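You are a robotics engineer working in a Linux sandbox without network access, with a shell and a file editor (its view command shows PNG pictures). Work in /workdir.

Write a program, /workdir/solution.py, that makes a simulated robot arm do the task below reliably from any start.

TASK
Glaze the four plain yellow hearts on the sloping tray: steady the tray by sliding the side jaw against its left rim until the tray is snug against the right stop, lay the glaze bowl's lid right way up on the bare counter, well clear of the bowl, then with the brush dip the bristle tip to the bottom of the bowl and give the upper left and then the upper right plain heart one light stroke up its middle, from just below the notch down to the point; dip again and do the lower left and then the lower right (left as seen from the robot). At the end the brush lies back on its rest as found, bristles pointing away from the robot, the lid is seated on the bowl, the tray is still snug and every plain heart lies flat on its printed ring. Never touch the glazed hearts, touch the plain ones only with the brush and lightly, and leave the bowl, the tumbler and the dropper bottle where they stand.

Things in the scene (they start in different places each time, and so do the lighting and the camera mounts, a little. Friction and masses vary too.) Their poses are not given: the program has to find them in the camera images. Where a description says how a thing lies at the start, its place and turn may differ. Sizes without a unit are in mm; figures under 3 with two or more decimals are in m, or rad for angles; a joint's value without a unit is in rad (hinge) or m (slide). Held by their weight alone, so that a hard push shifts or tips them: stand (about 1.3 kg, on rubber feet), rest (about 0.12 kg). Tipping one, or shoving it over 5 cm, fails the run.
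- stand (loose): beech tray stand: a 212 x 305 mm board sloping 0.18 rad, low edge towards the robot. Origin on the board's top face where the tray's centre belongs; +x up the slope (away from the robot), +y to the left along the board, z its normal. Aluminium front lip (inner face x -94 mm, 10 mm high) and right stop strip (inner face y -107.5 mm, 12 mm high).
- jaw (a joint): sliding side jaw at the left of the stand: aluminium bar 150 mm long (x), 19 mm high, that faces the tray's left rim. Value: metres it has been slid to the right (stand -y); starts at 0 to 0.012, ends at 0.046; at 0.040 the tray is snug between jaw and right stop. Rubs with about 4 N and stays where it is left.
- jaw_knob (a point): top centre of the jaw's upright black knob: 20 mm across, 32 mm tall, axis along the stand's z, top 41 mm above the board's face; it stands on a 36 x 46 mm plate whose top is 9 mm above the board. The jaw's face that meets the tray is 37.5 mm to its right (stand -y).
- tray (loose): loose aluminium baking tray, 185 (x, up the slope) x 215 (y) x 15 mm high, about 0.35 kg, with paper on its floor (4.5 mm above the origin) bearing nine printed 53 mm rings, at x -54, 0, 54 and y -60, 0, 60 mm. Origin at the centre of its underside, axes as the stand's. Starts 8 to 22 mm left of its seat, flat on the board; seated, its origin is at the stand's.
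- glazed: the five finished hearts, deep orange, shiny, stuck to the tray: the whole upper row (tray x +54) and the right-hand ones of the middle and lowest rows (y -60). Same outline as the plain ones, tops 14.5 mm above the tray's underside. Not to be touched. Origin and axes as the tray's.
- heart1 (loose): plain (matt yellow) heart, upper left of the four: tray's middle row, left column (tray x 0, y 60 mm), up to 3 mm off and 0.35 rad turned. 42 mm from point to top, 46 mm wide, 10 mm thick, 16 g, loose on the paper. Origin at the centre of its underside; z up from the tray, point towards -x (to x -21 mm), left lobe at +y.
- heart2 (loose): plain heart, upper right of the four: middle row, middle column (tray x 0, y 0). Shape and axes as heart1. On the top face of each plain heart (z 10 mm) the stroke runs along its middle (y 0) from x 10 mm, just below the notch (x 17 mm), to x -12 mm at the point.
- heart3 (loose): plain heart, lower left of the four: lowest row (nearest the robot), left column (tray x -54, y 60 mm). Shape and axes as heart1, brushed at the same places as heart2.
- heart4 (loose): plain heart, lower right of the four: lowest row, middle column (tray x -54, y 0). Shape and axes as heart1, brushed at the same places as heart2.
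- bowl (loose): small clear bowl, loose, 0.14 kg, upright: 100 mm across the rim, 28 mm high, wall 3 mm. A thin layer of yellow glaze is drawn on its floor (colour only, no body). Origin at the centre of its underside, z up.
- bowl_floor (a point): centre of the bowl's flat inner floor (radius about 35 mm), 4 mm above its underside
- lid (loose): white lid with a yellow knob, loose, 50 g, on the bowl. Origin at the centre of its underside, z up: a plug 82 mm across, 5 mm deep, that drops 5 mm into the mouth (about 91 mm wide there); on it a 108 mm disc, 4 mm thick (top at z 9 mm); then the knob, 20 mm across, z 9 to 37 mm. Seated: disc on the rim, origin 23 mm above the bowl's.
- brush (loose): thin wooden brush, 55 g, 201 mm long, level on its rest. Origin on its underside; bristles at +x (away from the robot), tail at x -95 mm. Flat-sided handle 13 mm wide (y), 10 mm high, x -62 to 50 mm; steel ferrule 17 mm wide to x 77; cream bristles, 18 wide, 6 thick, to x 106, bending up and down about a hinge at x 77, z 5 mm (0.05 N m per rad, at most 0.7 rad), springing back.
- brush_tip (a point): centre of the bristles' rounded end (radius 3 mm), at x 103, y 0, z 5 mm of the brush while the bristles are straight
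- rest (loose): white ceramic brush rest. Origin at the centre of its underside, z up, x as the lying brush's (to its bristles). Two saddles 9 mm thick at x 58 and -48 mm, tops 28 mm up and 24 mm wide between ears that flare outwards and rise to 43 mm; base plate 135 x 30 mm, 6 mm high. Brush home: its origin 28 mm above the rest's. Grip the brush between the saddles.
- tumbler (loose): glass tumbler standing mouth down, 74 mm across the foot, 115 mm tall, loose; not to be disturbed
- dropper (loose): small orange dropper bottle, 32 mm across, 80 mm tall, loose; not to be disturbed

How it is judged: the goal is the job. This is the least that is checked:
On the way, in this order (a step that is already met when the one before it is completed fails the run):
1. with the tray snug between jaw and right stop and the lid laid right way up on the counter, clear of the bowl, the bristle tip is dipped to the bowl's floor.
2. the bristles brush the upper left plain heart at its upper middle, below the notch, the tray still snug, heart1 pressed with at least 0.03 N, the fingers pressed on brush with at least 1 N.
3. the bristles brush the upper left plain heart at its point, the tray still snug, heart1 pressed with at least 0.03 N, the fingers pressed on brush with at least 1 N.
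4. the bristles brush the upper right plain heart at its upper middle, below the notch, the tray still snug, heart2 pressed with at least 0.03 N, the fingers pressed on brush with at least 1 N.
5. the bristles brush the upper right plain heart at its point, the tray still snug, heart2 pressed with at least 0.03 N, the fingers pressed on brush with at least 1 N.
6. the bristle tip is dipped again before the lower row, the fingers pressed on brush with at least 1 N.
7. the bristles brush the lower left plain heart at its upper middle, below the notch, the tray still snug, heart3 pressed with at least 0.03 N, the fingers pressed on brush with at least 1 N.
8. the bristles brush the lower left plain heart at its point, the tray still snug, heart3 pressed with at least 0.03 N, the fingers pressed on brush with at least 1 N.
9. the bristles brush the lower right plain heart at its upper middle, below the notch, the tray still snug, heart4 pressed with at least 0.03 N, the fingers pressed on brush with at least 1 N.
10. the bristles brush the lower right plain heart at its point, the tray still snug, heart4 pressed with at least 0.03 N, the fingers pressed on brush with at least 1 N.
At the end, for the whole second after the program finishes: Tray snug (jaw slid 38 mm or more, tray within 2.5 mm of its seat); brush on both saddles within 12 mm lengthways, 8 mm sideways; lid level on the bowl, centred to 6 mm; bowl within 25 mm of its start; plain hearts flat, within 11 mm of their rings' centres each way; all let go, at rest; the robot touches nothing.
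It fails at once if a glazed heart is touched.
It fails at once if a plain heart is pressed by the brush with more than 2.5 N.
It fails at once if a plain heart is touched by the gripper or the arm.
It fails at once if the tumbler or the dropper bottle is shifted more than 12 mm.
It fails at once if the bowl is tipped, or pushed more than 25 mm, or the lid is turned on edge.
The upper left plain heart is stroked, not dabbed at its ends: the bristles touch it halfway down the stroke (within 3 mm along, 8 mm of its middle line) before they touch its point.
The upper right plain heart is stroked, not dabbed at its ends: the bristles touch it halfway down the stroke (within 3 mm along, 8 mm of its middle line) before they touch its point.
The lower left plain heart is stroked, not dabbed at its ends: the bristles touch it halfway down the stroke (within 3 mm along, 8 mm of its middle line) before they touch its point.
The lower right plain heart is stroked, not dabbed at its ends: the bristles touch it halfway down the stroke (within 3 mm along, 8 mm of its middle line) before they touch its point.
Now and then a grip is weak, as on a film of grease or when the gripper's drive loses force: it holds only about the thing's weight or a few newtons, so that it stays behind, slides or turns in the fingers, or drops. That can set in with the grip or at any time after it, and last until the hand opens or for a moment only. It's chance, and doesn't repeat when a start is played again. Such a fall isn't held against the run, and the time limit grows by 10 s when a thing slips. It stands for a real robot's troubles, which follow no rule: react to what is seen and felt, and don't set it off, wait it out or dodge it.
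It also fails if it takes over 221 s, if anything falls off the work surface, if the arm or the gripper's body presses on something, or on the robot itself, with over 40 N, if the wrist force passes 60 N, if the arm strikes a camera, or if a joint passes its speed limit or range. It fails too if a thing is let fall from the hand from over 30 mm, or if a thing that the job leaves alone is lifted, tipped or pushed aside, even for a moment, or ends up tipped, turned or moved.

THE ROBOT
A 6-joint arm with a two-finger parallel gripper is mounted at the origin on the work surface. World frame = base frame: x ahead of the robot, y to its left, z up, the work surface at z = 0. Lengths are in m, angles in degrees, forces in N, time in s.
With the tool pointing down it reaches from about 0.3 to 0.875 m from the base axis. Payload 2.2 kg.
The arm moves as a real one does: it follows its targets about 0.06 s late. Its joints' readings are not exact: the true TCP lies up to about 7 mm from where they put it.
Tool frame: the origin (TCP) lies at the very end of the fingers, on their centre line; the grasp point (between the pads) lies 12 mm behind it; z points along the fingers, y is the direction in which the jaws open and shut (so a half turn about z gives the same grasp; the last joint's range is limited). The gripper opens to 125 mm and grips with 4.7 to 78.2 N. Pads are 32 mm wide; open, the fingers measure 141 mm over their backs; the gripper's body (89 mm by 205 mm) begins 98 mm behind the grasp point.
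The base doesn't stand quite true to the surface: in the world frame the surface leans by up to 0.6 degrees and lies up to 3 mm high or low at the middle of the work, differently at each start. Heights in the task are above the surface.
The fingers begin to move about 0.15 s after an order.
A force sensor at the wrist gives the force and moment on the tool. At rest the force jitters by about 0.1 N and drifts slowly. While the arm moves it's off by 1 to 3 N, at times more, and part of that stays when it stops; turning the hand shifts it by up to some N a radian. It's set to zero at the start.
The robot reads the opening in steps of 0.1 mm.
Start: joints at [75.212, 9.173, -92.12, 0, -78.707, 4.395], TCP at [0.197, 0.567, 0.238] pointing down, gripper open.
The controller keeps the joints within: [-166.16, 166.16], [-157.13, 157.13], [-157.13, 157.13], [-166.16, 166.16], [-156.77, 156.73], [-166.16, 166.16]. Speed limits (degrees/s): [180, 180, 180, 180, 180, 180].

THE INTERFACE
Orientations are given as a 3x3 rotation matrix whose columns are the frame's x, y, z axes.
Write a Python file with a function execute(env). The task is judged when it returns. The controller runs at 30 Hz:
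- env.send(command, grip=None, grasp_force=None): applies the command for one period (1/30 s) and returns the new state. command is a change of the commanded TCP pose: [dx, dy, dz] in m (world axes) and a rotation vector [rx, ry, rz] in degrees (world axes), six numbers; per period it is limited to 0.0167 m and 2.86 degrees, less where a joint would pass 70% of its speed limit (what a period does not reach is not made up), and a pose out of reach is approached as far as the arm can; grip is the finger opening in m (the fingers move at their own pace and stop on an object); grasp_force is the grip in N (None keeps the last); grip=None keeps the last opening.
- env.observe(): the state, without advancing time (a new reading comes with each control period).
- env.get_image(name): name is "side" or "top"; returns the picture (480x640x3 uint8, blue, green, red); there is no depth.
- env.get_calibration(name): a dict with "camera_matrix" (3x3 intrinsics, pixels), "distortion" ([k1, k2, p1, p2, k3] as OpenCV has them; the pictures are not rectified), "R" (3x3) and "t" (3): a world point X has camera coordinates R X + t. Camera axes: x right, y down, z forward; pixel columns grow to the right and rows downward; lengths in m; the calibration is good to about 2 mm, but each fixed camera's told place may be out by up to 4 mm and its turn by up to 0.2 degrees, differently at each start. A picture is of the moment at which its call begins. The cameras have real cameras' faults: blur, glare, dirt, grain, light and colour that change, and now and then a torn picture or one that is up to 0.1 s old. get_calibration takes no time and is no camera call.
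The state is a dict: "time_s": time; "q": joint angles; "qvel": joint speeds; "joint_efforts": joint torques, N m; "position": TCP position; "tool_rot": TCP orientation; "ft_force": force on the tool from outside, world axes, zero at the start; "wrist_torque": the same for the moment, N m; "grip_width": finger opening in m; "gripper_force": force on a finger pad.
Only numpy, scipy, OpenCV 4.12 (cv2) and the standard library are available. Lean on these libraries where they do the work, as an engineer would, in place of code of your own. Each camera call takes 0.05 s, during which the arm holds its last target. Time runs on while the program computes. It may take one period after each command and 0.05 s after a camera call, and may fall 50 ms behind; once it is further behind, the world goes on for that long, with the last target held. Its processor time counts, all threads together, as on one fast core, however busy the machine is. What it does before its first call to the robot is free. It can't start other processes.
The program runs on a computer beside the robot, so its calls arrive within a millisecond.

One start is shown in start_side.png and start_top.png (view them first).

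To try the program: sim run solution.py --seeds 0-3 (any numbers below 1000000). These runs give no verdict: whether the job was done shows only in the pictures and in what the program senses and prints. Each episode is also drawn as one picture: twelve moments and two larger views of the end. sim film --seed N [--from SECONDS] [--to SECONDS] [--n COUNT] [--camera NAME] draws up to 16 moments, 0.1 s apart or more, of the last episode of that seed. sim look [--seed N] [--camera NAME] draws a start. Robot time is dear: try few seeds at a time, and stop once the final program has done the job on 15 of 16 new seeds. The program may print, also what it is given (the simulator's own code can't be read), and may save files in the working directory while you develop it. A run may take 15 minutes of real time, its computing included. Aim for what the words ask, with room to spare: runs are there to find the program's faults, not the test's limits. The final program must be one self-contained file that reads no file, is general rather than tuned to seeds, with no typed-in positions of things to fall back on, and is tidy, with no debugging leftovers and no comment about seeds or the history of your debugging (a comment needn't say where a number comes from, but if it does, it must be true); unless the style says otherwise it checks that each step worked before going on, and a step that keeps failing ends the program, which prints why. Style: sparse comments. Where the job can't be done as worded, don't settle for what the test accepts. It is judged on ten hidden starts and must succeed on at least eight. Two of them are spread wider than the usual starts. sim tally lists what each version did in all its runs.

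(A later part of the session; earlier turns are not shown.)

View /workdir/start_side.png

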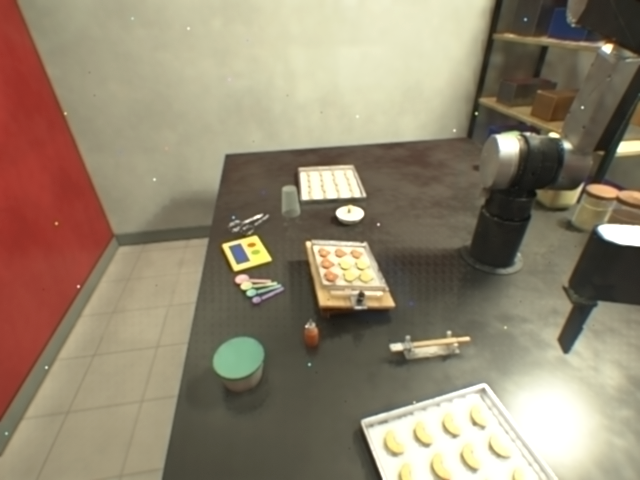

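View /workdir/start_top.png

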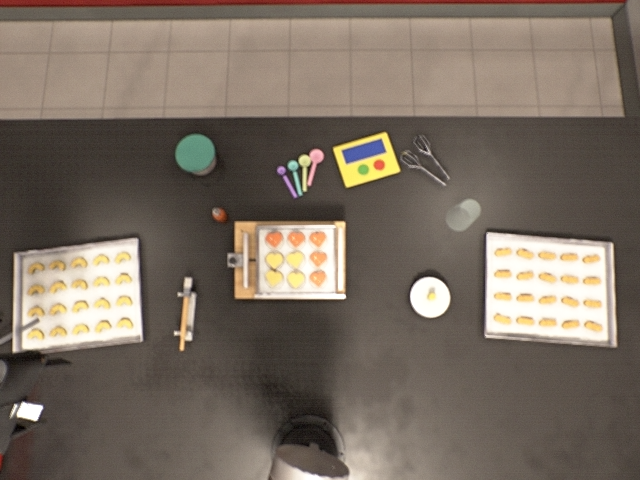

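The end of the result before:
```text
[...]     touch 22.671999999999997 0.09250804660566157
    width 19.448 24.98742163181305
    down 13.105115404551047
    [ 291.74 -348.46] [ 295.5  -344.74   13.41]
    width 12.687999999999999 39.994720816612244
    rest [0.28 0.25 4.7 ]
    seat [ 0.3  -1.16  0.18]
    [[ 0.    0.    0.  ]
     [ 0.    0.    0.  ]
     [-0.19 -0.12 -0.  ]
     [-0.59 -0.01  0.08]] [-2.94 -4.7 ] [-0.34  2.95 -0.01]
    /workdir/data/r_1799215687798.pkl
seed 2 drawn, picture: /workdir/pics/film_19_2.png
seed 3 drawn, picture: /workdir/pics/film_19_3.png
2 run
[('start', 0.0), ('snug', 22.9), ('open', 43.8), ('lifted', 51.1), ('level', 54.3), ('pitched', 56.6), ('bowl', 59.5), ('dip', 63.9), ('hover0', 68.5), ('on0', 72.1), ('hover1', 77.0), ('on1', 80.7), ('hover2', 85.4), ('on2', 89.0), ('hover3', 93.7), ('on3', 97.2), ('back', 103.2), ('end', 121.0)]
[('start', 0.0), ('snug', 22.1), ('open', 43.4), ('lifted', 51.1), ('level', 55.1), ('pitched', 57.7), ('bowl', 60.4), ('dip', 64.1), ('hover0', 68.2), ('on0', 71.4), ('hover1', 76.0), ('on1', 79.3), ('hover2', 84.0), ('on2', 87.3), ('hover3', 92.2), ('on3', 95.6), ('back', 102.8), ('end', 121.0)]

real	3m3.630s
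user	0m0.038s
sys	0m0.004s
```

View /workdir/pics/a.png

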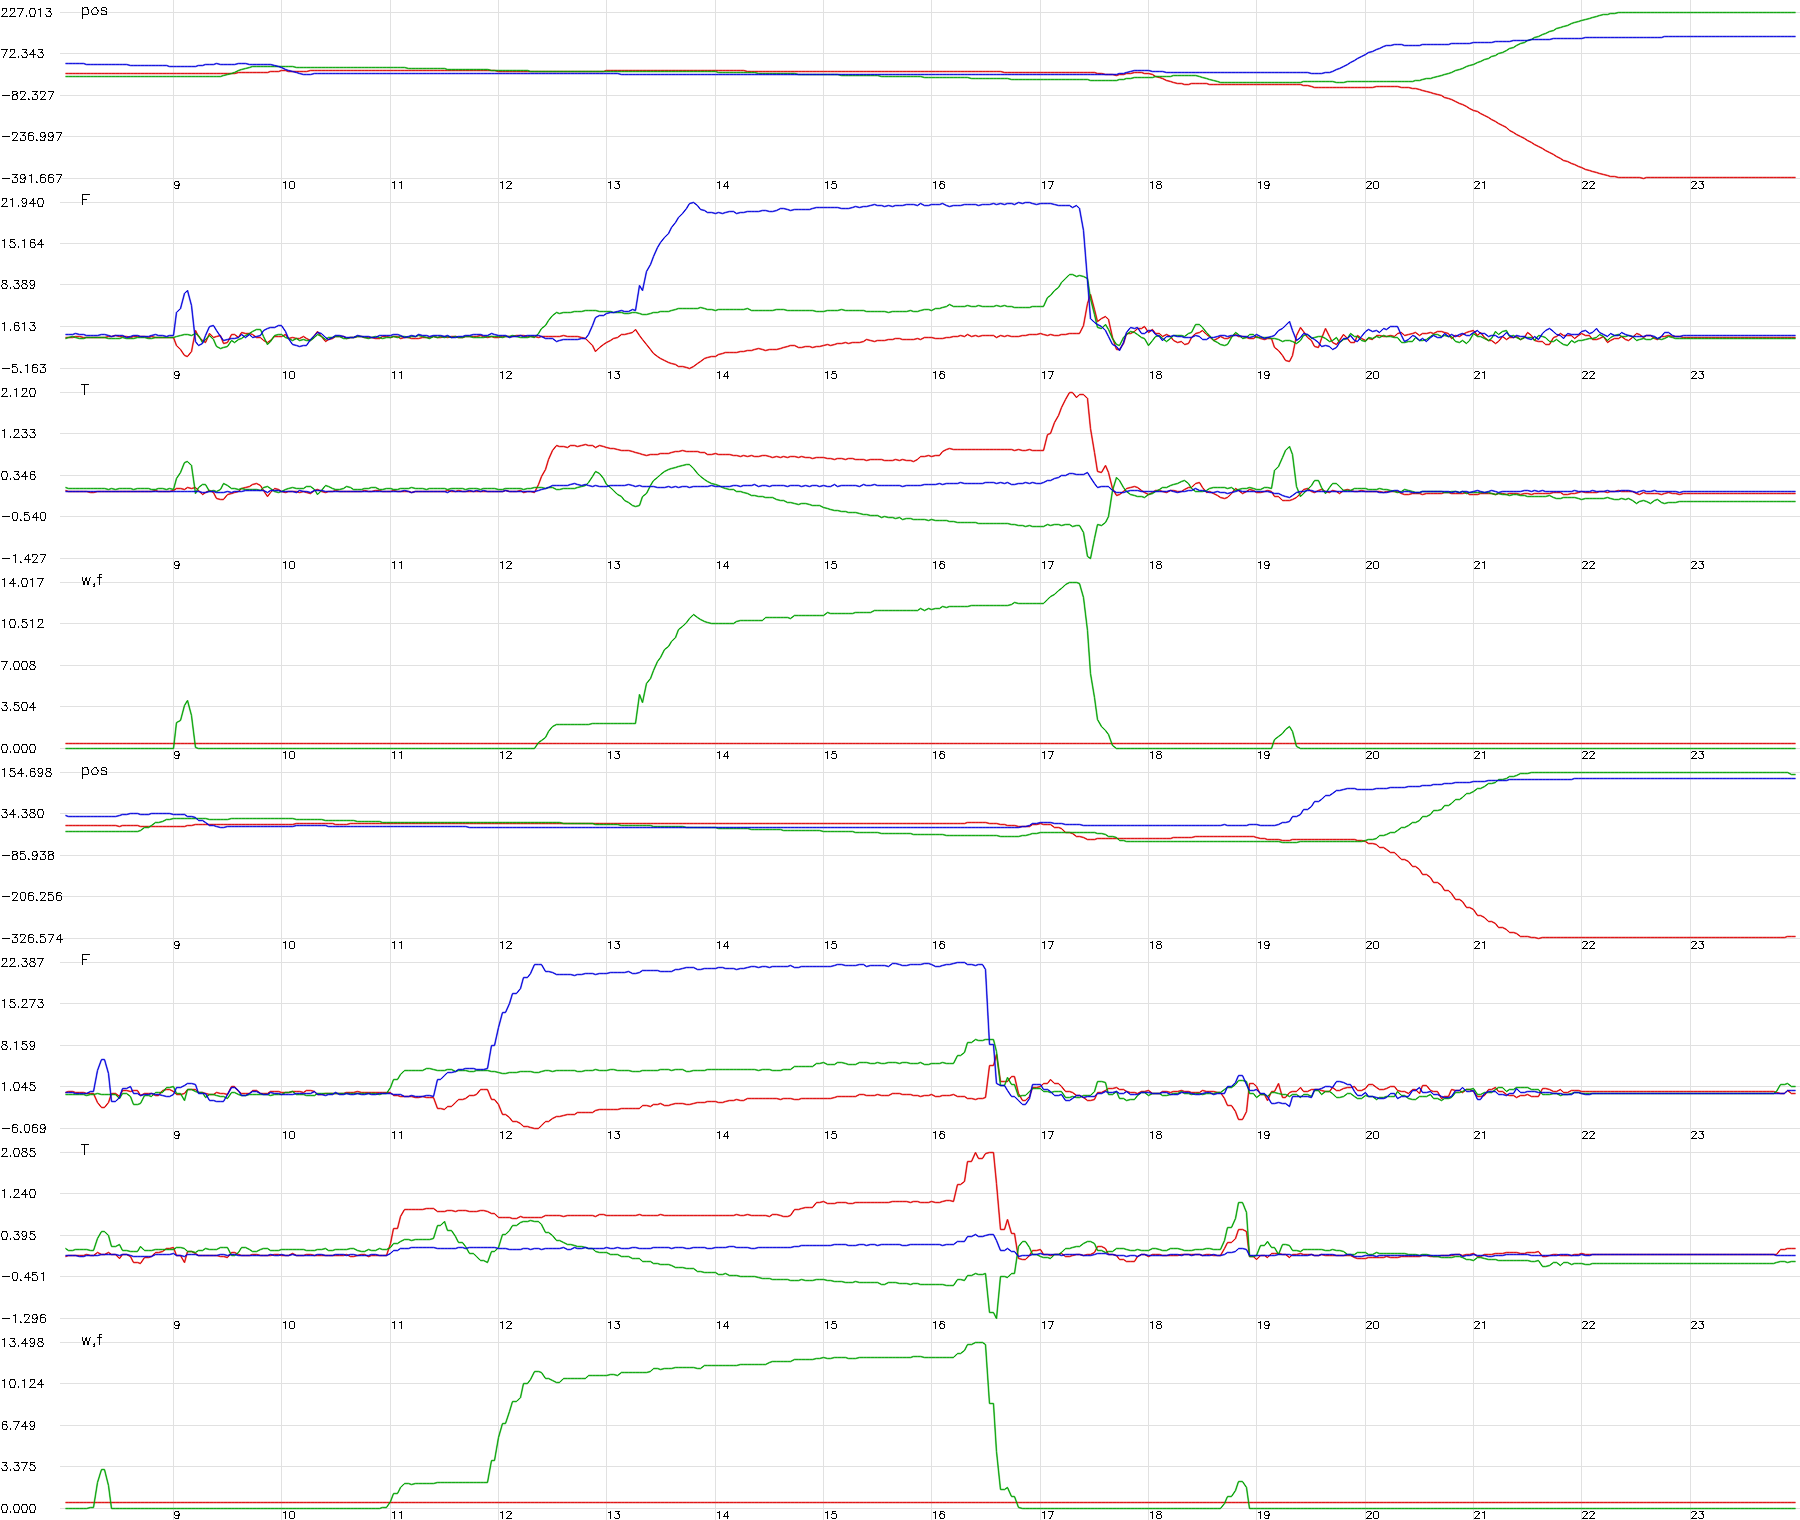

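```bash
cd /workdir; python3 pl.py 59 100 2 3; cat > t3.py <<'E'
exec(open('t1.py').read().split("if __name__")[0])
exec(open('part3.py').read());exec(open('part4x.py').read())
class REnv:
    def __init__(s,i): s.d=pickle.load(open(f'data/run{i}.pkl','rb'))
    def get_calibration(s,n): return s.d[n+'_cal']
def load(i):
    e=REnv(i);top,side=Camera(e,'top'),Camera(e,'side')
    for s in e.d['S']:
        top.image=s['top'].astype(np.float32);side.image=s['side'].astype(np.float32);side.t=s['side_t'];yield s,top,side
hold=np.linalg.inv(tool_down(pose(5,0,5,0,-.44)@pose(0,0,-12)))
if __name__=='__main__':
  R=[]
  for i in (2,3):
    A=[];B=[]
    for s,top,side in load(i):
        if s['tag'] in('lifted','level','pitched','bowl','hover0','on3'):
            m=placed(s['pose']@hold,BRUSH)+fingers_model(s['pose']);c=apply(s['pose']@hold,(20,0,0))
            A.append(overlay(top,m,c,80,100,4));B.append(overlay(side,m,c,80,70,4))
    R+=[np.hstack(A),np.hstack(B)]
  cv2.imwrite('pics/b.png',np.vstack(R))
E
python3 t3.py
```

View /workdir/pics/a.png

View /workdir/pics/b.png

```text
[('start', 0.0), ('snug', 22.9), ('open', 43.8), ('lifted', 51.1), ('level', 54.3), ('pitched', 56.6), ('bowl', 59.5), ('dip', 63.9), ('hover0', 68.5), ('on0', 72.1), ('hover1', 77.0), ('on1', 80.7), ('hover2', 85.4), ('on2', 89.0), ('hover3', 93.7), ('on3', 97.2), ('back', 103.2), ('end', 121.0)]
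[('start', 0.0), ('snug', 22.1), ('open', 43.4), ('lifted', 51.1), ('level', 55.1), ('pitched', 57.7), ('bowl', 60.4), ('dip', 64.1), ('hover0', 68.2), ('on0', 71.4), ('hover1', 76.0), ('on1', 79.3), ('hover2', 84.0), ('on2', 87.3), ('hover3', 92.2), ('on3', 95.6), ('back', 102.8), ('end', 121.0)]
```

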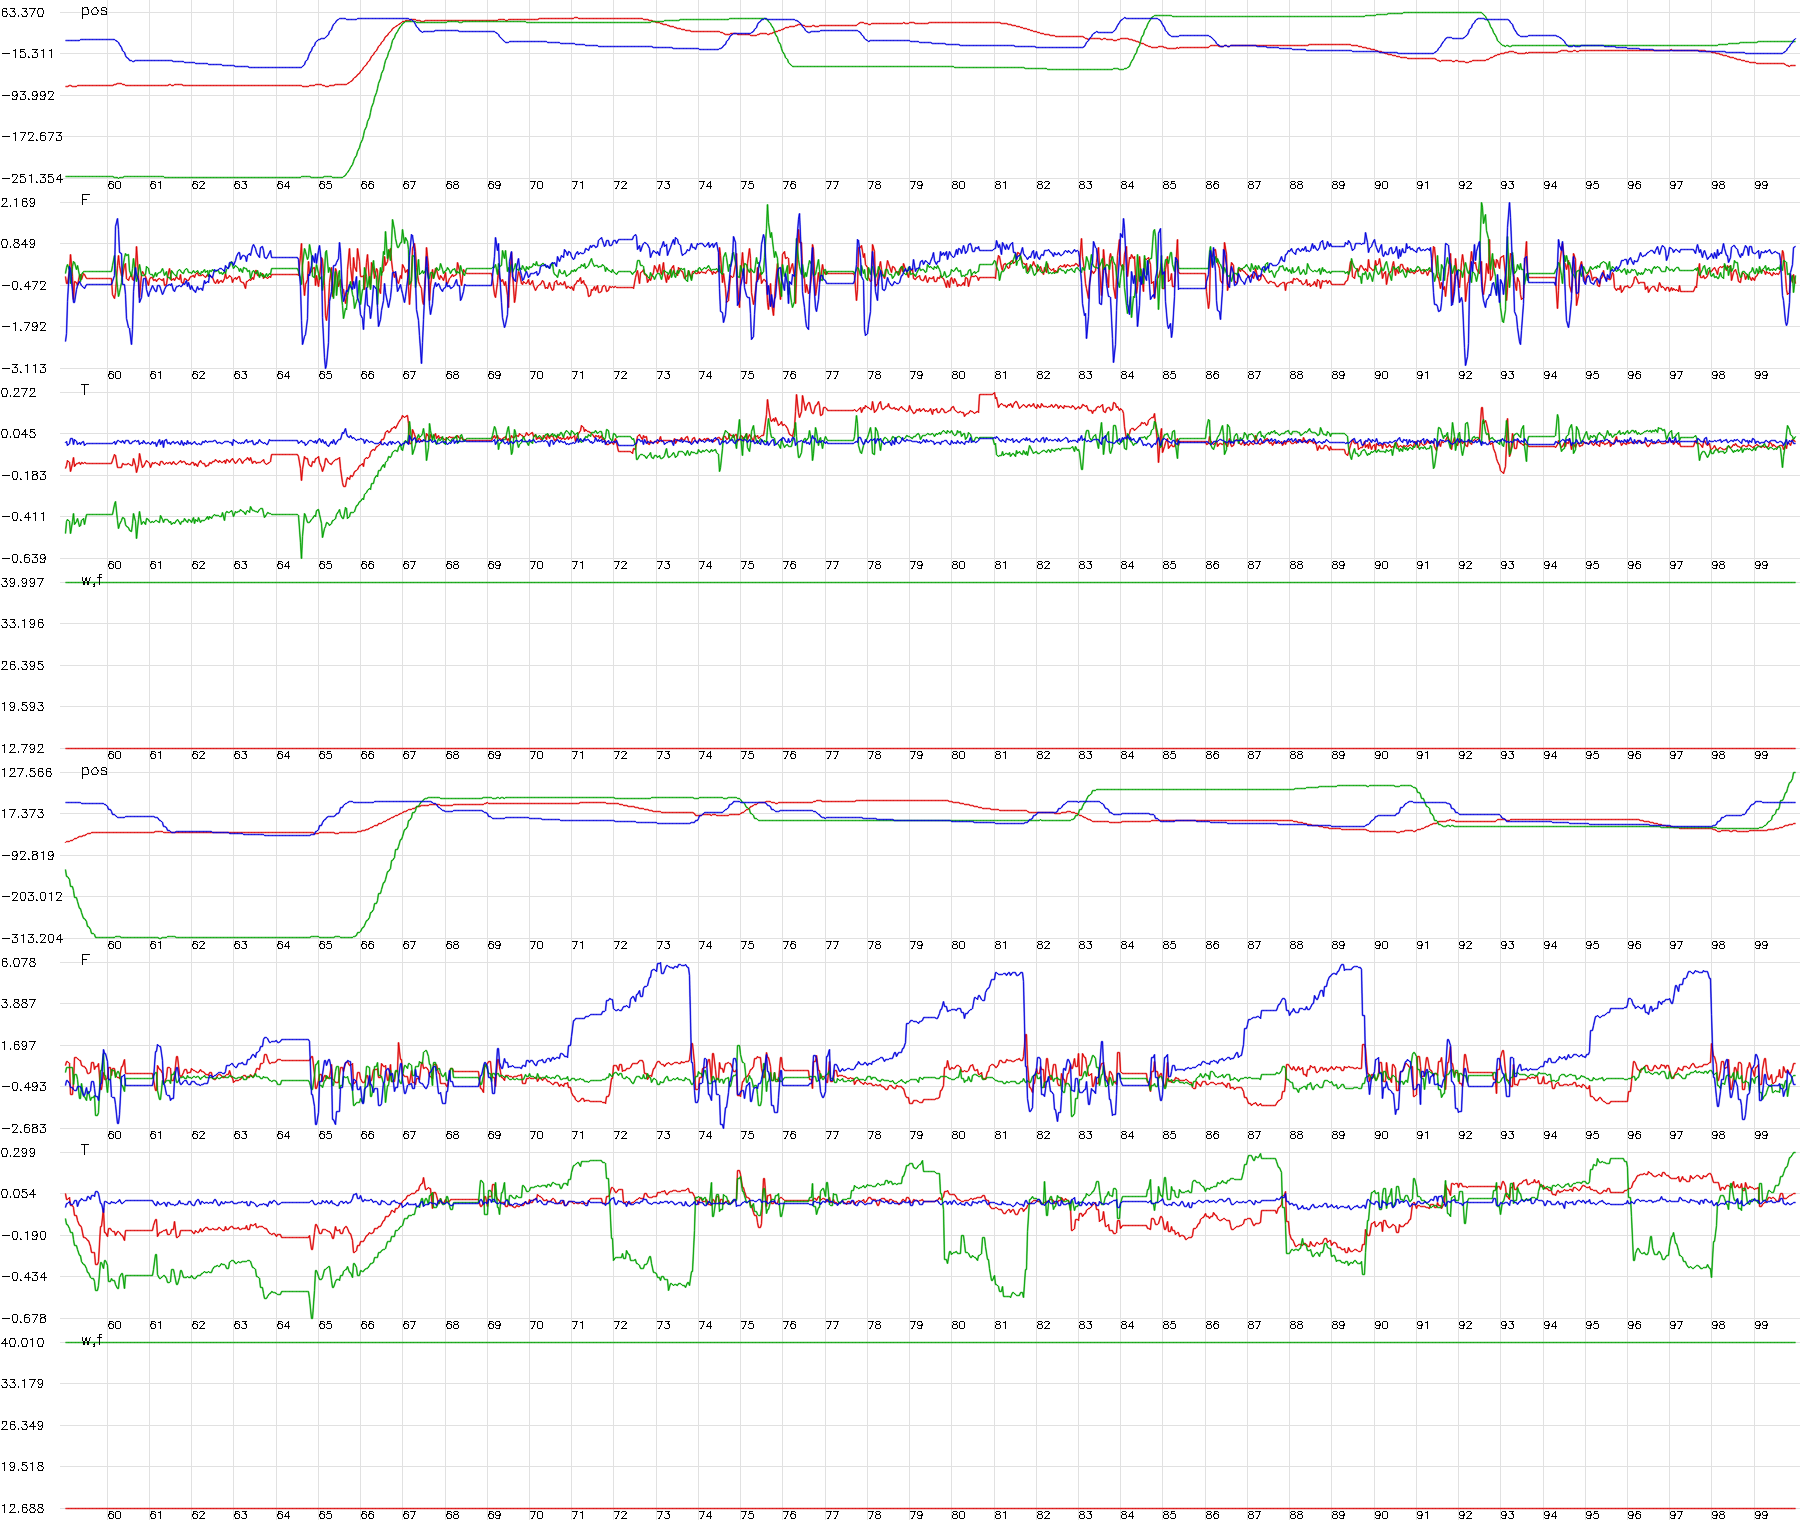

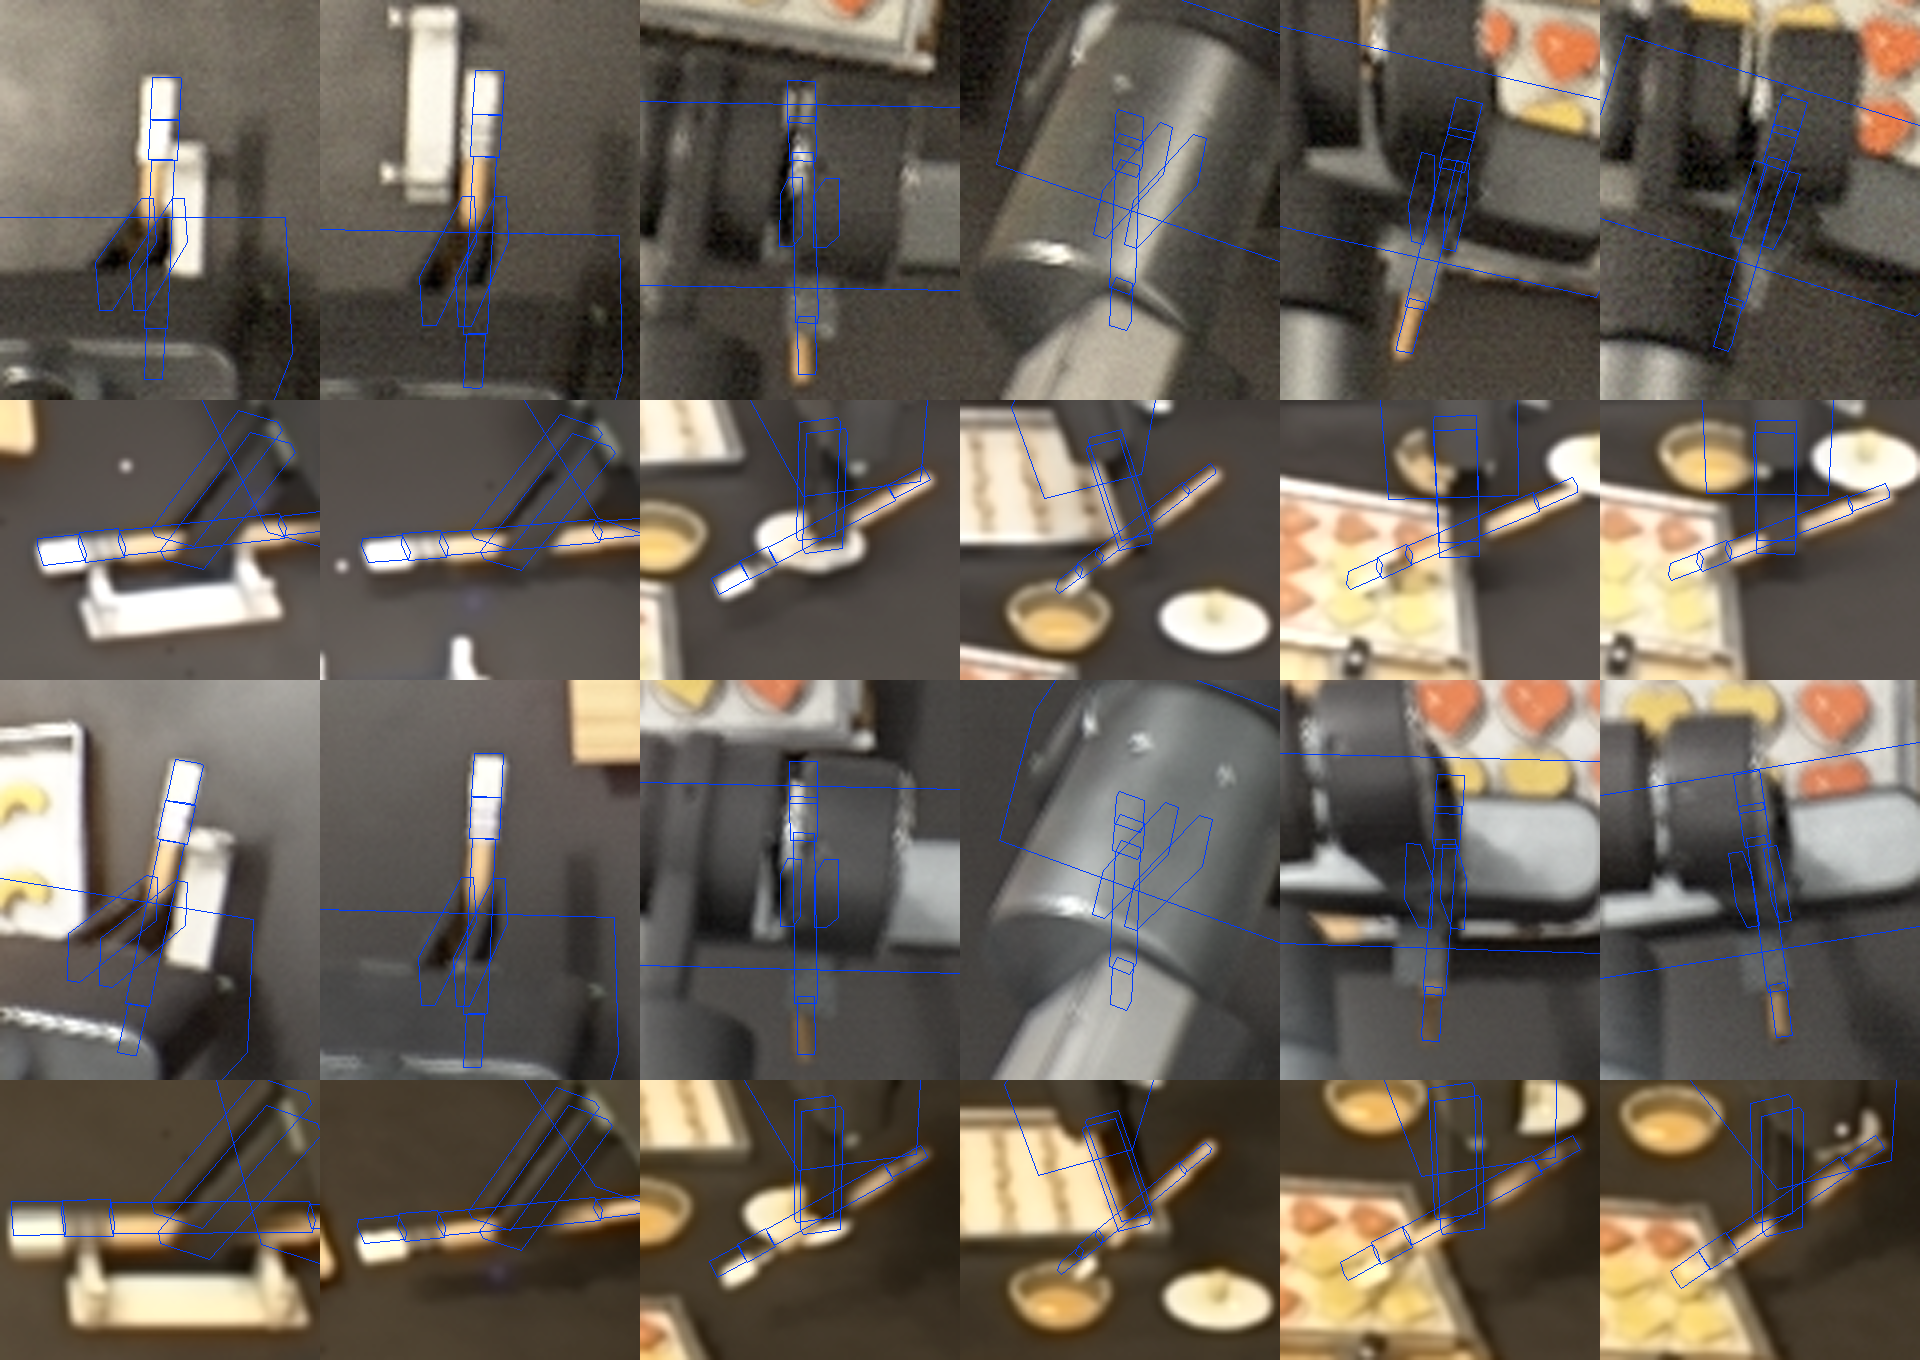

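```bash
cd /workdir; python3 pl.py 46.5 52 2 3; cp pics/a.png pics/c.png; cat > t4.py <<'E'
exec(open('t3.py').read().split("if __name__=='__main__':\n  R")[0])
for i in (2,3):
    for s,top,side in load(i):
        if s['tag']=='open': bd={'top':top.image,'side':side.image}
        if s['tag'] in('start','snug','open','end'): continue
        hid=fingers_model(s['pose'])[:2];B=s['pose']@hold
        if s['tag'] in('lifted','level','back'):
            hid=hid
            m=lambda x,y,z,p:placed(B@pose(x,y,z,0,p),BRUSH)
            v,P=fit([top,side],m,(0,0,0,0),(1,1,1,.015),hidden=hid,backdrops=bd,rounds=4);print(i,s['tag'],v*[1,1,1,57.3],apply(pose(*v[:3],0,v[3]),TIP)-TIP)
        else:
            m=lambda x,z,p:placed(B@pose(x,v[1],z,0,p),BRUSH)
            w,P=fit([side],m,v[[0,2,3]],(1,1,.015),hidden=hid,backdrops=bd,rounds=4);print(i,s['tag'],w*[1,1,57.3],apply(pose(w[0],0,w[1],0,w[2]),TIP)-TIP)
    d=pickle.load(open(f'data/run{i}.pkl','rb'));q=np.array([s['q'] for s in d['L']]);print(q.min(0),q.max(0))
E
python3 t4.py; sim film --seed 3 --from 17 --to 20 --n 4 --camera side
```

View /workdir/pics/c.png

```text
[('start', 0.0), ('snug', 22.9), ('open', 43.8), ('lifted', 51.1), ('level', 54.3), ('pitched', 56.6), ('bowl', 59.5), ('dip', 63.9), ('hover0', 68.5), ('on0', 72.1), ('hover1', 77.0), ('on1', 80.7), ('hover2', 85.4), ('on2', 89.0), ('hover3', 93.7), ('on3', 97.2), ('back', 103.2), ('end', 121.0)]
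[('start', 0.0), ('snug', 22.1), ('open', 43.4), ('lifted', 51.1), ('level', 55.1), ('pitched', 57.7), ('bowl', 60.4), ('dip', 64.1), ('hover0', 68.2), ('on0', 71.4), ('hover1', 76.0), ('on1', 79.3), ('hover2', 84.0), ('on2', 87.3), ('hover3', 92.2), ('on3', 95.6), ('back', 102.8), ('end', 121.0)]
2 lifted [ 0.68  5.79 -0.07 -0.33] [0.64 5.79 0.52]
2 level [-0.07  5.58 -0.63 -0.6 ] [-0.13  5.58  0.45]
2 pitched [-1.11 -2.47 -0.38] [-1.15  0.   -1.78]
2 bowl [-1.97 -5.41 -0.12] [-1.98  0.   -5.2 ]
2 dip [-1.99 -4.33 -0.92] [-2.09  0.   -2.68]
2 hover0 [-1.14 -2.62  0.28] [-1.12  0.   -3.13]
2 on0 [-1.78 -1.64 -0.06] [-1.78  0.   -1.53]
2 hover1 [-2.85 -0.41 -0.93] [-2.94  0.    1.27]
2 on1 [-1.55  0.96 -2.49] [-1.87  0.    5.43]
2 hover2 [-1.13 -1.06 -0.13] [-1.14  0.   -0.83]
2 on2 [-0.86 -2.35  0.23] [-0.84  0.   -2.76]
2 hover3 [-1.67 -1.2   0.31] [-1.65  0.   -1.77]
2 on3 [-1.54 -2.16  0.2 ] [-1.52  0.   -2.51]
2 back [ 0.57  5.68  0.22 -0.57] [0.51 5.68 1.23]
[ -42.68  -43.33 -153.2   -36.78  -86.83  -11.65] [ 75.21  20.24 -92.12   3.   -33.1   79.22]
3 lifted [ 0.77  4.27 -6.02  0.27] [ 0.79  4.27 -6.5 ]
3 level [-1.62  3.01 -5.84  3.91] [ -1.52   3.01 -12.87]
3 pitched [-2.91 -5.99  3.98] [ -2.81   0.   -13.15]
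3 bowl [-5.03 -7.17  4.27] [ -4.94   0.   -14.85]
3 dip [-5.14 -6.9   3.25] [ -5.02   0.   -12.75]
3 hover0 [-1.62 -5.84  3.91] [ -1.52   0.   -12.87]
3 on0 [-3.26 -7.81  4.62] [ -3.19   0.   -16.12]
3 hover1 [-2.56 -5.64  3.42] [ -2.44   0.   -11.8 ]
3 on1 [-3.01 -6.68  4.46] [ -2.94   0.   -14.7 ]
3 hover2 [-1.53 -5.86  3.93] [ -1.43   0.   -12.94]
3 on2 [-1.49 -6.64  3.41] [ -1.37   0.   -12.78]
3 hover3 [-1.84 -5.73  2.95] [ -1.72   0.   -11.04]
3 on3 [-2.1  -4.98  3.03] [ -1.98   0.   -10.43]
3 back [-0.09  3.29 -8.21  2.6 ] [  0.03   3.29 -12.89]
[ -44.19  -41.71 -152.78  -36.38  -87.44  -12.45] [ 75.21  23.77 -92.12   6.75 -41.76  94.82]
picture: /workdir/pics/part_0_3.png
```

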